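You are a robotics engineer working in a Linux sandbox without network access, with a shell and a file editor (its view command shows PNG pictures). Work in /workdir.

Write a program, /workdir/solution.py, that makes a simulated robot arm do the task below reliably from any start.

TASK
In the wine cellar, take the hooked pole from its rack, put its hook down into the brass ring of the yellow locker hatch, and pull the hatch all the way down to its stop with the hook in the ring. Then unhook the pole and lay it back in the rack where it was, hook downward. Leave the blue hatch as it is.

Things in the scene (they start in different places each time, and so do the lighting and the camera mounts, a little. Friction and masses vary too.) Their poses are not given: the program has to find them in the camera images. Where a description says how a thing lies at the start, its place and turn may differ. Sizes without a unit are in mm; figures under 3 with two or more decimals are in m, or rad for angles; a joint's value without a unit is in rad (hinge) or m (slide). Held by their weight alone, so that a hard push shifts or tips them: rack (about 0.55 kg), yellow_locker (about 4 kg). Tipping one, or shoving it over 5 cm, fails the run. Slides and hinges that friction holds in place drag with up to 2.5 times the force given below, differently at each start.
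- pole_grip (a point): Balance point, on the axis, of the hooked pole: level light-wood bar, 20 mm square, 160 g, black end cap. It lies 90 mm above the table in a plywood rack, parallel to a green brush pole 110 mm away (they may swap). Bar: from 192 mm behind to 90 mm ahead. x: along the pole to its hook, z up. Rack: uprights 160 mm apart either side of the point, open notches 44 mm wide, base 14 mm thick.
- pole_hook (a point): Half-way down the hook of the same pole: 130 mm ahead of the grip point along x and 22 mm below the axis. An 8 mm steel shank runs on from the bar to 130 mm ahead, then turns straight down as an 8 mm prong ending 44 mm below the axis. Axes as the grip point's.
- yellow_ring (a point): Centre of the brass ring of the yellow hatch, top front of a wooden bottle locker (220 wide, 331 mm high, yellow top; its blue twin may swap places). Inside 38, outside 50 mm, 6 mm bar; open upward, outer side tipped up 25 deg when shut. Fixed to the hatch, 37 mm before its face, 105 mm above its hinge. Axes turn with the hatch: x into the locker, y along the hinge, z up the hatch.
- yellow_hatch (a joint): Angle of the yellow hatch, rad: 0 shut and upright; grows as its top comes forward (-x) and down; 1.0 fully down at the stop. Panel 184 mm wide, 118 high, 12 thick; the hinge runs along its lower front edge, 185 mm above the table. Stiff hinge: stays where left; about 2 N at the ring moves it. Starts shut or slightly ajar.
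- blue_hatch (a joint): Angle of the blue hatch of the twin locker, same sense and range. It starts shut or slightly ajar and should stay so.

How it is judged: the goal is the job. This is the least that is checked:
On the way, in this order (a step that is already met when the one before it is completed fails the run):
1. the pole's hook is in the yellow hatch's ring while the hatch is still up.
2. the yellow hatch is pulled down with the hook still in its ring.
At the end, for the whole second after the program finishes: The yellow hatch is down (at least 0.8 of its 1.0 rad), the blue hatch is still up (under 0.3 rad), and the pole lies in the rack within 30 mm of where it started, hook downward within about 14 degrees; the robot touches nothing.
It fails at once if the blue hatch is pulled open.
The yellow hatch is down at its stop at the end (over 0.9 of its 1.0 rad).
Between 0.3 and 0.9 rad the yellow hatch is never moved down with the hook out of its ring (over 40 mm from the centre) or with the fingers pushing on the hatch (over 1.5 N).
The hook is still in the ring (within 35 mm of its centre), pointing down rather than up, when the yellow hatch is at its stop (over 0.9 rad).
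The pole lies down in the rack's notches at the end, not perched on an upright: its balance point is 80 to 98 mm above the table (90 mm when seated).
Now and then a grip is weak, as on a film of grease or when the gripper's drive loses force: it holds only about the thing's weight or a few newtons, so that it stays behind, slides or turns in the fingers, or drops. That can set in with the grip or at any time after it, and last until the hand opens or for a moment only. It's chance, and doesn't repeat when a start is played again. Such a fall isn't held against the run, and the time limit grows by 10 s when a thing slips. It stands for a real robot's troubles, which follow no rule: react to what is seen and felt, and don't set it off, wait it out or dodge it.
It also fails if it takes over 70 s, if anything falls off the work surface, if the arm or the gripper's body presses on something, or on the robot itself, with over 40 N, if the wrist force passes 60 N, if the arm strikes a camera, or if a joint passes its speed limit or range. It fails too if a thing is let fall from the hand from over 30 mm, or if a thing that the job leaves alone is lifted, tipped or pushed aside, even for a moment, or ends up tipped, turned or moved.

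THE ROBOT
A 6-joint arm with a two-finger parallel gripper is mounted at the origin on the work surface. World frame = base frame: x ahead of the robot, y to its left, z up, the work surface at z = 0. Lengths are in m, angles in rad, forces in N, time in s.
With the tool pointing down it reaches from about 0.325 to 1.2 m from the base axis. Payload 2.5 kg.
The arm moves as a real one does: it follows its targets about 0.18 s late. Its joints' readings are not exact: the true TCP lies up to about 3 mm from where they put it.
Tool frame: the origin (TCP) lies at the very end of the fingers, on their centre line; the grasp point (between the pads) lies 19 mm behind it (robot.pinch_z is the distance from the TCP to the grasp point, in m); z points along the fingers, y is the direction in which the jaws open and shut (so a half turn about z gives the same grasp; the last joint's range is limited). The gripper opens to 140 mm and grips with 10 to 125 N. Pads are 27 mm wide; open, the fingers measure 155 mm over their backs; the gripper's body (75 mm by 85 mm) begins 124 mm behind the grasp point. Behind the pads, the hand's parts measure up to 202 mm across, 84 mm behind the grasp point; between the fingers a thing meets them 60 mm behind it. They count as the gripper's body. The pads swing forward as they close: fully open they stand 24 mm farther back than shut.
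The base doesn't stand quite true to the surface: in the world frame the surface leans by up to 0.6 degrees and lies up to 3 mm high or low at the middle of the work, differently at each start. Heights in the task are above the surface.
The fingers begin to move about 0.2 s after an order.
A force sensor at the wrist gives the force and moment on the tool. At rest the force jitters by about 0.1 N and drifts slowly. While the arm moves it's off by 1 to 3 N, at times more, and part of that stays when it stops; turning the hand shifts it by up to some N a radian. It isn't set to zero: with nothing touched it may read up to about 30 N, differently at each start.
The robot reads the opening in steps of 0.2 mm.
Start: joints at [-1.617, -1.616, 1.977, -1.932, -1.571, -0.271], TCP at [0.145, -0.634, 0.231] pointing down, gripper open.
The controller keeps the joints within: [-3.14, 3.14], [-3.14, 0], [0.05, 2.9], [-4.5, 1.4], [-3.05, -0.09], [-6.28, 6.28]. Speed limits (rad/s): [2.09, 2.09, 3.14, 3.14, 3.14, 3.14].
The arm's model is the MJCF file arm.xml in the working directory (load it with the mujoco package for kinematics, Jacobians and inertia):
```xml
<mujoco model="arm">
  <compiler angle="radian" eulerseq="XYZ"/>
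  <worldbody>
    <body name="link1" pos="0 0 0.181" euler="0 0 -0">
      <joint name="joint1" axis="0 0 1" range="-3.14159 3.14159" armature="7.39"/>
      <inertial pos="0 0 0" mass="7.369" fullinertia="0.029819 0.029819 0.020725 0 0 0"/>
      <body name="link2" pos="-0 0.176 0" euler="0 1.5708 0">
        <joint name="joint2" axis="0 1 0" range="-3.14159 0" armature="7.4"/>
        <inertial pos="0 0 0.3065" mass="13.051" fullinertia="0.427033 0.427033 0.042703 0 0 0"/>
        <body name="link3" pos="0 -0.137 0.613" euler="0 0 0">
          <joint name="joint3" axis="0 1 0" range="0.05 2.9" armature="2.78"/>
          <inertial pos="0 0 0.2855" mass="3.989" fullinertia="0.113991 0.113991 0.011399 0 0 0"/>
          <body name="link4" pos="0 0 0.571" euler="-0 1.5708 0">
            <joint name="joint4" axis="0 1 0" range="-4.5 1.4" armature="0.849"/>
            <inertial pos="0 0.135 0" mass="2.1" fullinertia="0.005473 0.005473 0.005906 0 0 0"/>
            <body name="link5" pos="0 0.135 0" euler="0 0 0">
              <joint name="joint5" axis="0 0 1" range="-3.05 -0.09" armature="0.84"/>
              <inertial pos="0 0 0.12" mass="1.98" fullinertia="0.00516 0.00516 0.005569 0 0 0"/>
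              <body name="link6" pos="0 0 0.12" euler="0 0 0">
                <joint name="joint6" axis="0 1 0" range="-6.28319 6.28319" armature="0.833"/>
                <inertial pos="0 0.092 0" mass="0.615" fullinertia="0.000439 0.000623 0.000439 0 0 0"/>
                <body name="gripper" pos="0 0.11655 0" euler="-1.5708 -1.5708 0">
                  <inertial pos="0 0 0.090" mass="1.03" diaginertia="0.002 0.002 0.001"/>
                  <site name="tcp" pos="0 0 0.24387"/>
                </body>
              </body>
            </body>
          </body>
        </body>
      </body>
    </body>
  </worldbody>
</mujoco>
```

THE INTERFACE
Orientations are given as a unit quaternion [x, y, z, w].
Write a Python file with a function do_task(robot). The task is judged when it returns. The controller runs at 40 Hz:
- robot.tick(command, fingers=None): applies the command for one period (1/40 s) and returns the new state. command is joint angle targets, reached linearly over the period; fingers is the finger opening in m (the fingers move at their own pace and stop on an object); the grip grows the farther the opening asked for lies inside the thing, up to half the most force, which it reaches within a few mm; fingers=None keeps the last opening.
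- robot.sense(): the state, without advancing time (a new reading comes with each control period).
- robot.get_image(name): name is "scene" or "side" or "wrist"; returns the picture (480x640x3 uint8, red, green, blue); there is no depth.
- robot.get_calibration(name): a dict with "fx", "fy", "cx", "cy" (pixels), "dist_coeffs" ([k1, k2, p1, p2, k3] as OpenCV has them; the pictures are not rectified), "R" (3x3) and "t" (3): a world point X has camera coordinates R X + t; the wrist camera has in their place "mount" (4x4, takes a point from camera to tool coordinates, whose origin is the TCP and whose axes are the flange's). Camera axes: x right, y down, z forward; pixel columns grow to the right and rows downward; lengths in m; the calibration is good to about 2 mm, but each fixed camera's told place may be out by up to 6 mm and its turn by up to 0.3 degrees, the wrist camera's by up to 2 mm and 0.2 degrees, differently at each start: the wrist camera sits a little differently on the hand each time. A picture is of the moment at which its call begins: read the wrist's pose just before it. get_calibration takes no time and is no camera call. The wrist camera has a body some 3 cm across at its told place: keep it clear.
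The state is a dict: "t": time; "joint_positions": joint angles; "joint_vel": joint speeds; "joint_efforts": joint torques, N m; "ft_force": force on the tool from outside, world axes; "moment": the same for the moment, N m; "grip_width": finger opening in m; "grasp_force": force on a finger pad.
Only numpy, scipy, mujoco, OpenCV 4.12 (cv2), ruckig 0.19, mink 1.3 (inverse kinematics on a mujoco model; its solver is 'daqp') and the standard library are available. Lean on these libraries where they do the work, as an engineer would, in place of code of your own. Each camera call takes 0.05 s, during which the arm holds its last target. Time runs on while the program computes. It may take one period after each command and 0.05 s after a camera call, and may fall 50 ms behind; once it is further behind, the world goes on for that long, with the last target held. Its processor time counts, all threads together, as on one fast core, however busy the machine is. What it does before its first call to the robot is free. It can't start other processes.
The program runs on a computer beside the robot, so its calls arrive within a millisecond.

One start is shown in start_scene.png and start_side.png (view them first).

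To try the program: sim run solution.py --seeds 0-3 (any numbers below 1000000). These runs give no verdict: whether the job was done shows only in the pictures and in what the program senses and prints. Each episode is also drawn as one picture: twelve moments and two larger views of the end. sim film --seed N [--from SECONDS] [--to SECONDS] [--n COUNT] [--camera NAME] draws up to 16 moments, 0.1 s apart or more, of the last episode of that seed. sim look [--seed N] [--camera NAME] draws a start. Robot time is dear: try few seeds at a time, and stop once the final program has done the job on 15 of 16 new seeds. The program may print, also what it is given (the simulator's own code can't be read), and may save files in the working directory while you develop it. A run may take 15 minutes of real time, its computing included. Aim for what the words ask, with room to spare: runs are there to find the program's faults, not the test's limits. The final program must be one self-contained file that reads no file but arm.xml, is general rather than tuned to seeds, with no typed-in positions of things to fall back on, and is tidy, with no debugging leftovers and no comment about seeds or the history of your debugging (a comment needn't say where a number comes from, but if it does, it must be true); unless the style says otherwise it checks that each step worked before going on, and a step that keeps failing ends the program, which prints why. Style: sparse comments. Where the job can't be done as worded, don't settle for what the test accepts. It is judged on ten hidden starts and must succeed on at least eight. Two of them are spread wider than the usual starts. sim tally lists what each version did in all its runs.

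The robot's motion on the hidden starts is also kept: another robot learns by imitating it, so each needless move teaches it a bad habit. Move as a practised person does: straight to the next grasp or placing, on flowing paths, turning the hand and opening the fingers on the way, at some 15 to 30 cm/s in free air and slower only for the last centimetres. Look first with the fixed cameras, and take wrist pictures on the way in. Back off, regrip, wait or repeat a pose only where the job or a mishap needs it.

View /workdir/start_scene.png

View /workdir/start_side.png

```bash
cd /workdir; ls -la; sim --help; nproc; python -V; cat arm.xml | head -5
```

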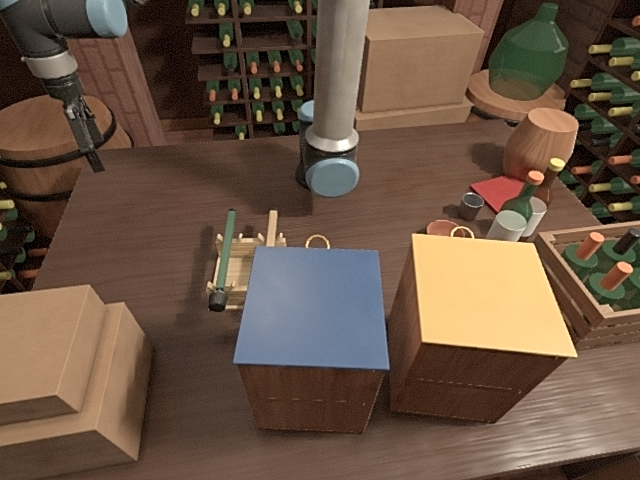

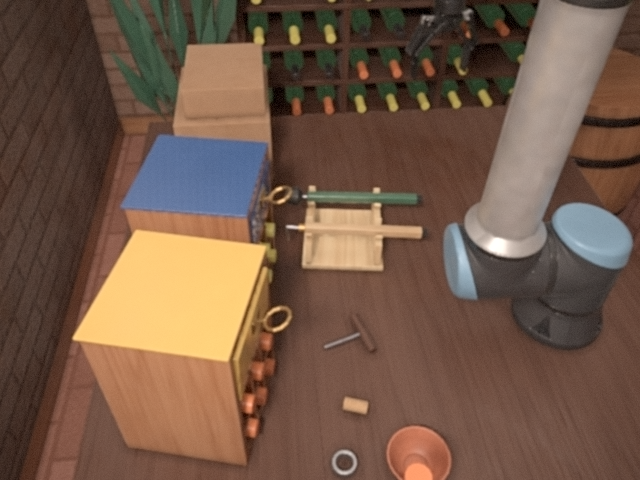

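```text
total 904
drwxr-xr-x  3 agent agent   4096 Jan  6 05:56 .
drwxr-xr-x 23 root  root    4096 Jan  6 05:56 ..
-rw-r--r--  1 agent agent   1916 Jan  1  1970 arm.xml
drwxr-xr-x  2 agent agent   4096 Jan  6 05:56 pics
-rw-r--r--  1 agent agent 481395 Jan  1  1970 start_scene.png
-rw-r--r--  1 agent agent 425973 Jan  1  1970 start_side.png
usage: sim [-h] {run,look,film,tally} ...

positional arguments:
  {run,look,film,tally}

options:
  -h, --help            show this help message and exit
4
Python 3.13.15
<mujoco model="arm">
  <compiler angle="radian" eulerseq="XYZ"/>
  <worldbody>
    <body name="link1" pos="0 0 0.181" euler="0 0 -0">
      <joint name="joint1" axis="0 0 1" range="-3.14159 3.14159" armature="7.39"/>
```

```bash
cd /workdir; for c in run look film tally; do sim $c --help; done; ls pics; pip list 2>/dev/null
```

```text
usage: sim run [-h] [--seeds SEEDS] [--film] program

positional arguments:
  program

options:
  -h, --help     show this help message and exit
  --seeds SEEDS
  --film
usage: sim look [-h] [--seed SEED] [--camera CAMERA]

options:
  -h, --help       show this help message and exit
  --seed SEED
  --camera CAMERA
usage: sim film [-h] [--seed SEED] [--from START] [--to STOP] [--n N]
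                [--camera CAMERA]

options:
  -h, --help       show this help message and exit
  --seed SEED
  --from START
  --to STOP
  --n N
  --camera CAMERA
usage: sim tally [-h] [program]

positional arguments:
  program

options:
  -h, --help  show this help message and exit
```

```bash
cd /workdir; for s in 1 2 3 4 5 6; do sim look --seed $s; done; sim look --seed 1 --camera wrist; ls pics
```

```text
picture: /workdir/pics/look_1.png
picture: /workdir/pics/look_2.png
picture: /workdir/pics/look_3.png
picture: /workdir/pics/look_4.png
picture: /workdir/pics/look_5.png
picture: /workdir/pics/look_6.png
picture: /workdir/pics/look_7.png
look_1.png
look_2.png
look_3.png
look_4.png
look_5.png
look_6.png
look_7.png
```

```bash
cd /workdir; python -c "
import cv2,numpy as np
ims=[cv2.imread(f'pics/look_{i}.png') for i in range(1,8)]
print([i.shape for i in ims])
"
```

View /workdir/pics/look_1.png

View /workdir/pics/look_7.png

```text
[(480, 640, 3), (480, 640, 3), (480, 640, 3), (480, 640, 3), (480, 640, 3), (480, 640, 3), (480, 640, 3)]
```

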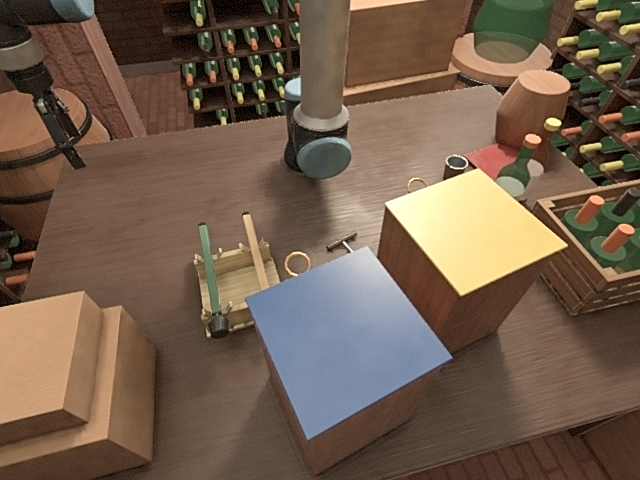

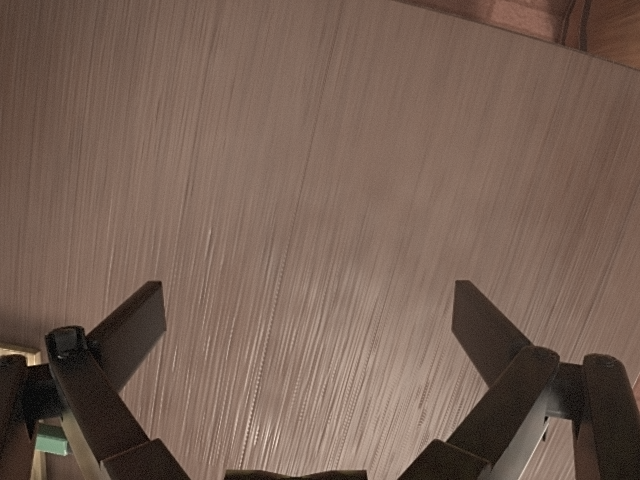

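```bash
cd /workdir; for s in 1 2 3 4 5 6; do sim look --seed $s --camera side; done; python -c "
import cv2,numpy as np
a=[cv2.imread(f'pics/look_{i}.png') for i in range(1,7)]
b=[cv2.imread(f'pics/look_{i}.png') for i in range(8,14)]
cv2.imwrite('/tmp/a.png',np.vstack([np.hstack(a[:3]),np.hstack(a[3:])]))
cv2.imwrite('/tmp/b.png',np.vstack([np.hstack(b[:3]),np.hstack(b[3:])]))
"
```

View /tmp/a.png

View /tmp/b.png

```text
picture: /workdir/pics/look_8.png
picture: /workdir/pics/look_9.png
picture: /workdir/pics/look_10.png
picture: /workdir/pics/look_11.png
picture: /workdir/pics/look_12.png
picture: /workdir/pics/look_13.png
```

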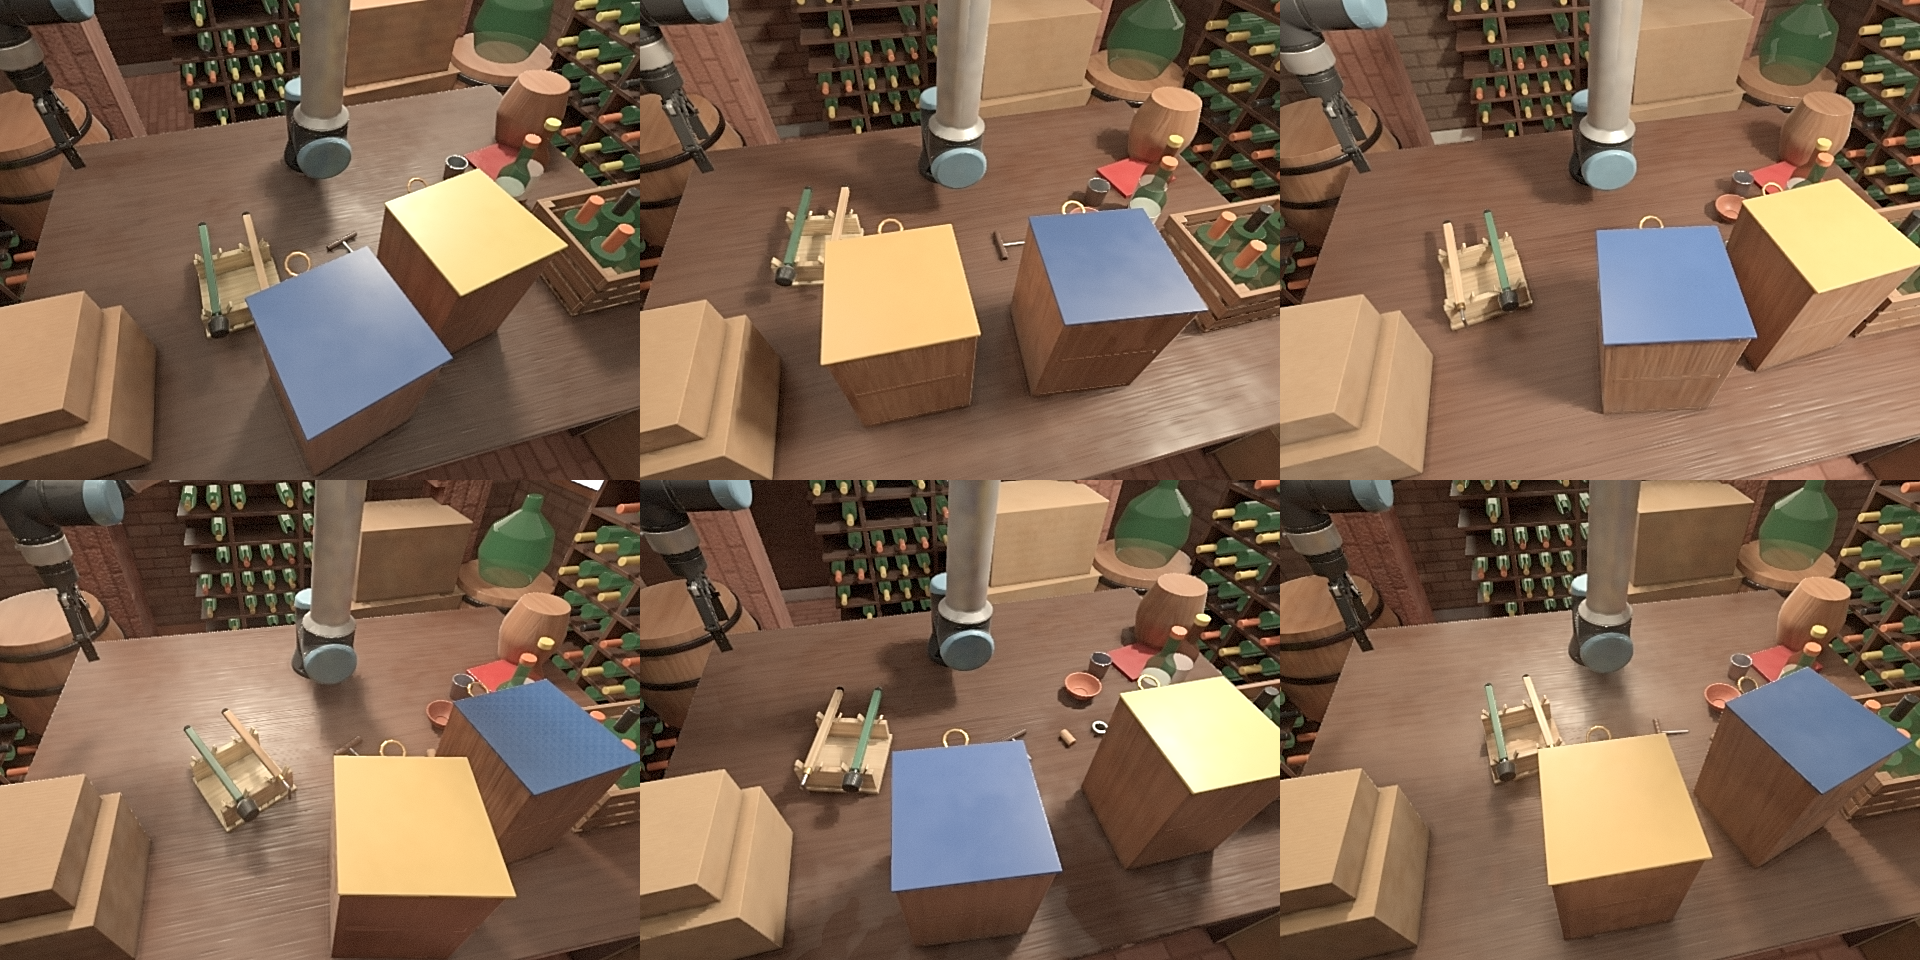

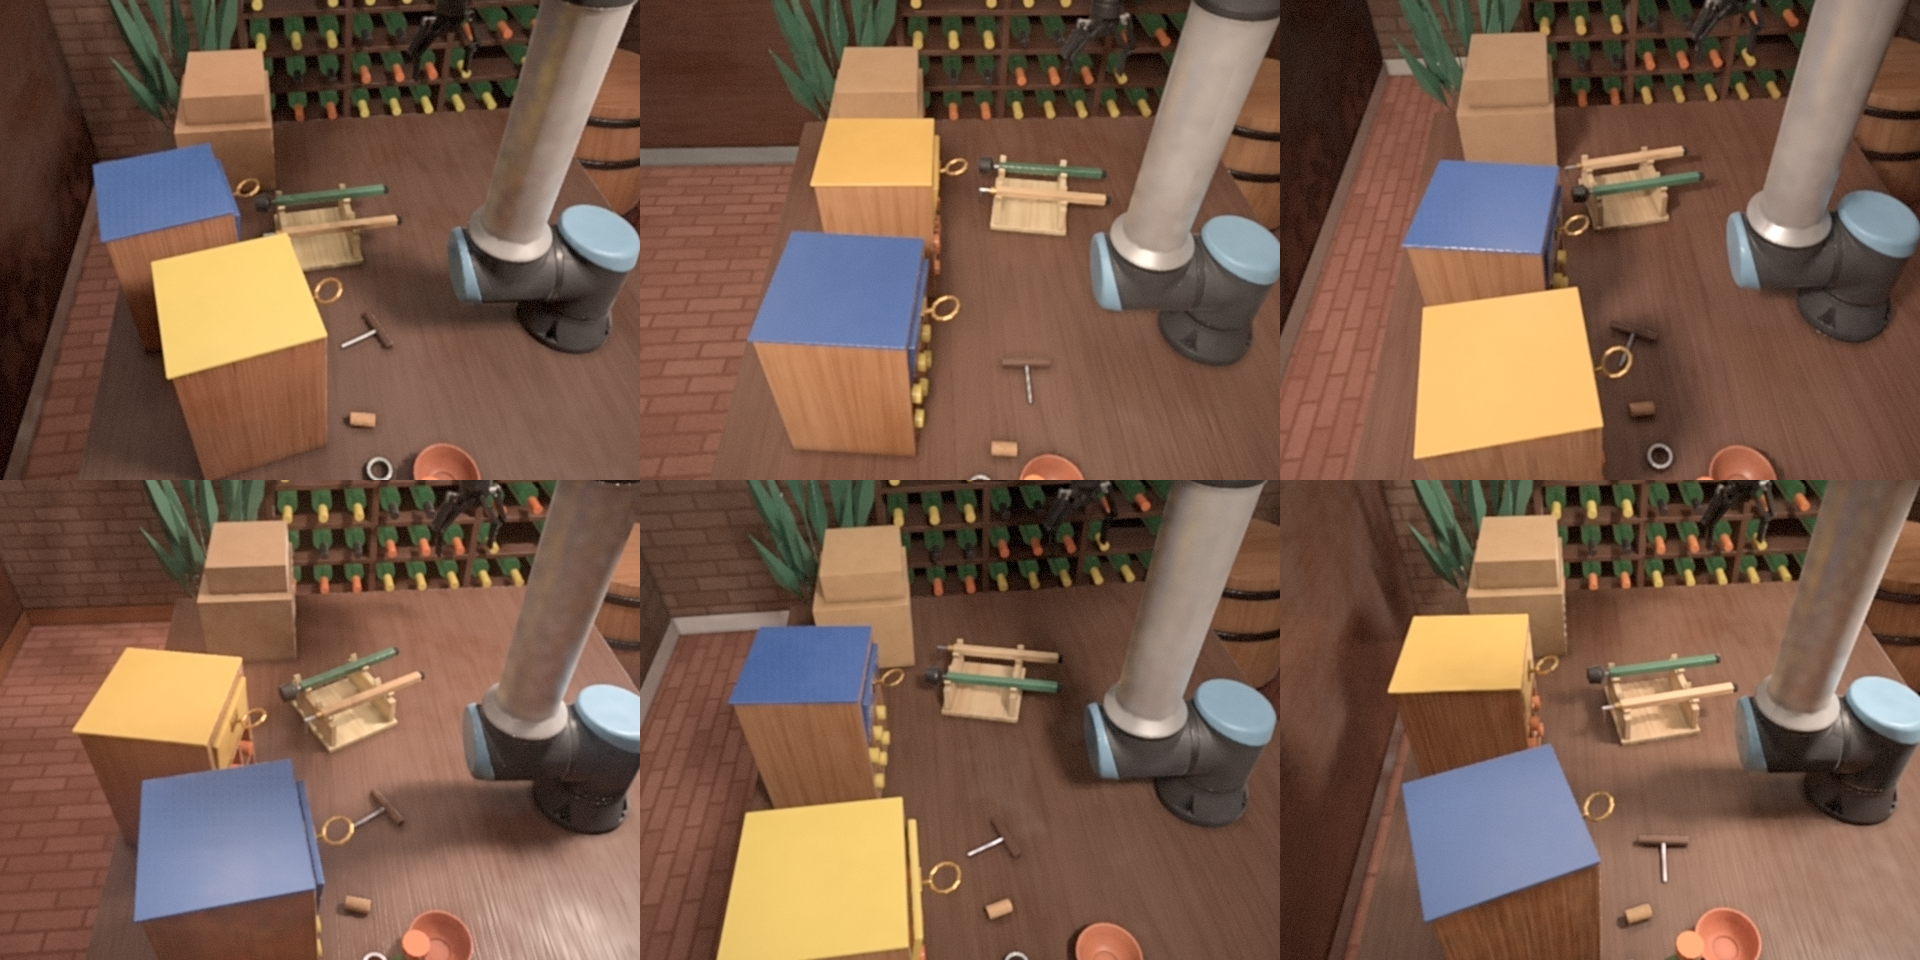

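```bash
cd /workdir; mkdir -p dev data; cat > dev/cap.py <<'E'
import pickle,os,numpy as np
def do_task(robot):
    d={'cal':{n:robot.get_calibration(n) for n in('scene','side','wrist')},'s':robot.sense(),'pinch':robot.pinch_z}
    d['img']={n:robot.get_image(n) for n in('scene','side','wrist')}
    k=len([f for f in os.listdir('data') if f.startswith('cap')])
    import hashlib
    h=hashlib.md5(np.asarray(d['cal']['scene']['t']).tobytes()).hexdigest()[:6]
    pickle.dump(d,open(f'data/cap_{h}.pkl','wb'))
    print('H',h, [a for a in dir(robot) if a[0]!='_'])
E
time sim run dev/cap.py --seeds 0-11; ls data; python -c "
import pickle,glob,numpy as np
np.set_printoptions(precision=4,suppress=True)
for f in glob.glob('data/cap*')[:2]:
    d=pickle.load(open(f,'rb'));print(d['cal'],d['s'],d['pinch'])
    for n in ('scene','side'):
        c=d['cal'][n];print(-np.array(c['R']).T@c['t'])
"
```

```text
seed 0: refused: the simulator gave no answer (it ran too long, or crashed on this scene)
seed 1: refused: the simulator gave no answer (it ran too long, or crashed on this scene)
seed 2: refused: the simulator gave no answer (it ran too long, or crashed on this scene)
seed 3: ran (1.45 s)
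  peaks (forces smoothed over 0.04 s; joint_speed as a share of its limit): {'wrist_N': 0.03, 'joint_speed': 0.0}
  printed:
    H be6b25 ['MotionError', 'get_calibration', 'get_image', 'pinch_z', 'sense', 'tick']
seed 4: refused: the simulator gave no answer (it ran too long, or crashed on this scene)
seed 5: refused: the simulator gave no answer (it ran too long, or crashed on this scene)
seed 6: refused: the simulator gave no answer (it ran too long, or crashed on this scene)
seed 7: ran (1.45 s)
  peaks (forces smoothed over 0.04 s; joint_speed as a share of its limit): {'wrist_N': 0.03, 'joint_speed': 0.0}
  printed:
    H 42e3a7 ['MotionError', 'get_calibration', 'get_image', 'pinch_z', 'sense', 'tick']
seed 8: refused: the simulator gave no answer (it ran too long, or crashed on this scene)
seed 9: refused: the simulator gave no answer (it ran too long, or crashed on this scene)
seed 10: ran (1.45 s)
  peaks (forces smoothed over 0.04 s; joint_speed as a share of its limit): {'wrist_N': 0.03, 'joint_speed': 0.0}
  printed:
    H 21054c ['MotionError', 'get_calibration', 'get_image', 'pinch_z', 'sense', 'tick']
seed 11: ran (1.45 s)
  peaks (forces smoothed over 0.04 s; joint_speed as a share of its limit): {'wrist_N': 0.05, 'joint_speed': 0.0}
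  printed:
    H d404d8 ['MotionError', 'get_calibration', 'get_image', 'pinch_z', 'sense', 'tick']
12 run
cap_21054c.pkl
cap_42e3a7.pkl
cap_be6b25.pkl
cap_d404d8.pkl
{'scene': {'fx': 378.4713052030093, 'fy': 378.4713052030093, 'cx': 317.7662836285163, 'cy': 236.6097345944381, 'dist_coeffs': array([0.0206, 0.    , 0.    , 0.    , 0.    ]), 'R': array([[ 0.2675,  0.9635, -0.0096],
       [ 0.7221, -0.2071, -0.66  ],
       [-0.6379,  0.1696, -0.7512]]), 't': array([-0.0417, -0.2572,  1.3216])}, 'side': {'fx': 581.4734598724918, 'fy': 581.4734598724918, 'cx': 326.1796568395215, 'cy': 229.67103182991656, 'dist_coeffs': array([0.0359, 0.    , 0.    , 0.    , 0.    ]), 'R': array([[-0.9957,  0.0893, -0.0241],
       [ 0.0799,  0.6992, -0.7105],
       [-0.0466, -0.7093, -0.7033]]), 't': array([0.5185, 0.1628, 1.2559])}, 'wrist': {'fx': 443.4096358319861, 'fy': 443.4096358319861, 'cx': 318.70479772420555, 'cy': 241.7441072051002, 'dist_coeffs': array([-0.0766,  0.    ,  0.    ,  0.    ,  0.    ]), 'mount': array([[-0.0005, -0.9704, -0.2416,  0.0808],
       [ 1.    , -0.0003, -0.0011,  0.0029],
       [ 0.001 , -0.2416,  0.9704, -0.2246],
       [ 0.    ,  0.    ,  0.    ,  1.    ]])}} {'t': 0.0, 'joint_positions': array([-1.617 , -1.6163,  1.9774, -1.9319, -1.5708, -0.271 ]), 'joint_vel': array([-0.0008,  0.0001,  0.0004, -0.0003,  0.0022, -0.0012]), 'joint_efforts': array([ -0.4428, -39.7986, -44.775 ,  -4.2585,  -0.0158,  -0.0086]), 'ft_force': array([ 2.2974, -7.6278,  0.8227]), 'moment': array([-0.1775, -0.0632, -0.0681]), 'grasp_force': 0.0, 'grip_width': 0.14007999999999998} 0.0188
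[ 1.04   -0.2373  0.8226]
[0.5618 0.7308 1.0115]
{'scene': {'fx': 378.4713052030093, 'fy': 378.4713052030093, 'cx': 317.7662836285163, 'cy': 236.6097345944381, 'dist_coeffs': array([0.0206, 0.    , 0.    , 0.    , 0.    ]), 'R': array([[ 0.2673,  0.9636, -0.0106],
       [ 0.7359, -0.2112, -0.6433],
       [-0.6221,  0.1642, -0.7655]]), 't': array([-0.0588, -0.2698,  1.3414])}, 'side': {'fx': 581.4734598724918, 'fy': 581.4734598724918, 'cx': 326.1796568395215, 'cy': 229.67103182991656, 'dist_coeffs': array([0.0359, 0.    , 0.    , 0.    , 0.    ]), 'R': array([[-0.9964,  0.0817, -0.021 ],
       [ 0.071 ,  0.6783, -0.7314],
       [-0.0455, -0.7303, -0.6816]]), 't': array([0.5453, 0.201 , 1.2499])}, 'wrist': {'fx': 443.4096358319861, 'fy': 443.4096358319861, 'cx': 318.70479772420555, 'cy': 241.7441072051002, 'dist_coeffs': array([-0.0766,  0.    ,  0.    ,  0.    ,  0.    ]), 'mount': array([[-0.0005, -0.9704, -0.2416,  0.0808],
       [ 1.    , -0.0003, -0.0011,  0.0029],
       [ 0.001 , -0.2416,  0.9704, -0.2246],
       [ 0.    ,  0.    ,  0.    ,  1.    ]])}} {'t': 0.0, 'joint_positions': array([-1.617 , -1.6163,  1.9774, -1.9319, -1.5708, -0.271 ]), 'joint_vel': array([ 0.0006, -0.0003, -0.0021, -0.0016, -0.0004, -0.0004]), 'joint_efforts': array([ -0.0491, -40.722 , -44.5789,  -4.2325,  -0.008 ,  -0.013 ]), 'ft_force': array([-6.3913,  4.1323, -4.9527]), 'moment': array([ 0.0338, -0.002 , -0.0422]), 'grasp_force': 0.0, 'grip_width': 0.14007999999999998} 0.0188
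[ 1.0488 -0.2206  0.8526]
[0.5861 0.7318 1.0105]

real	1m49.294s
user	0m0.047s
sys	0m0.005s
```

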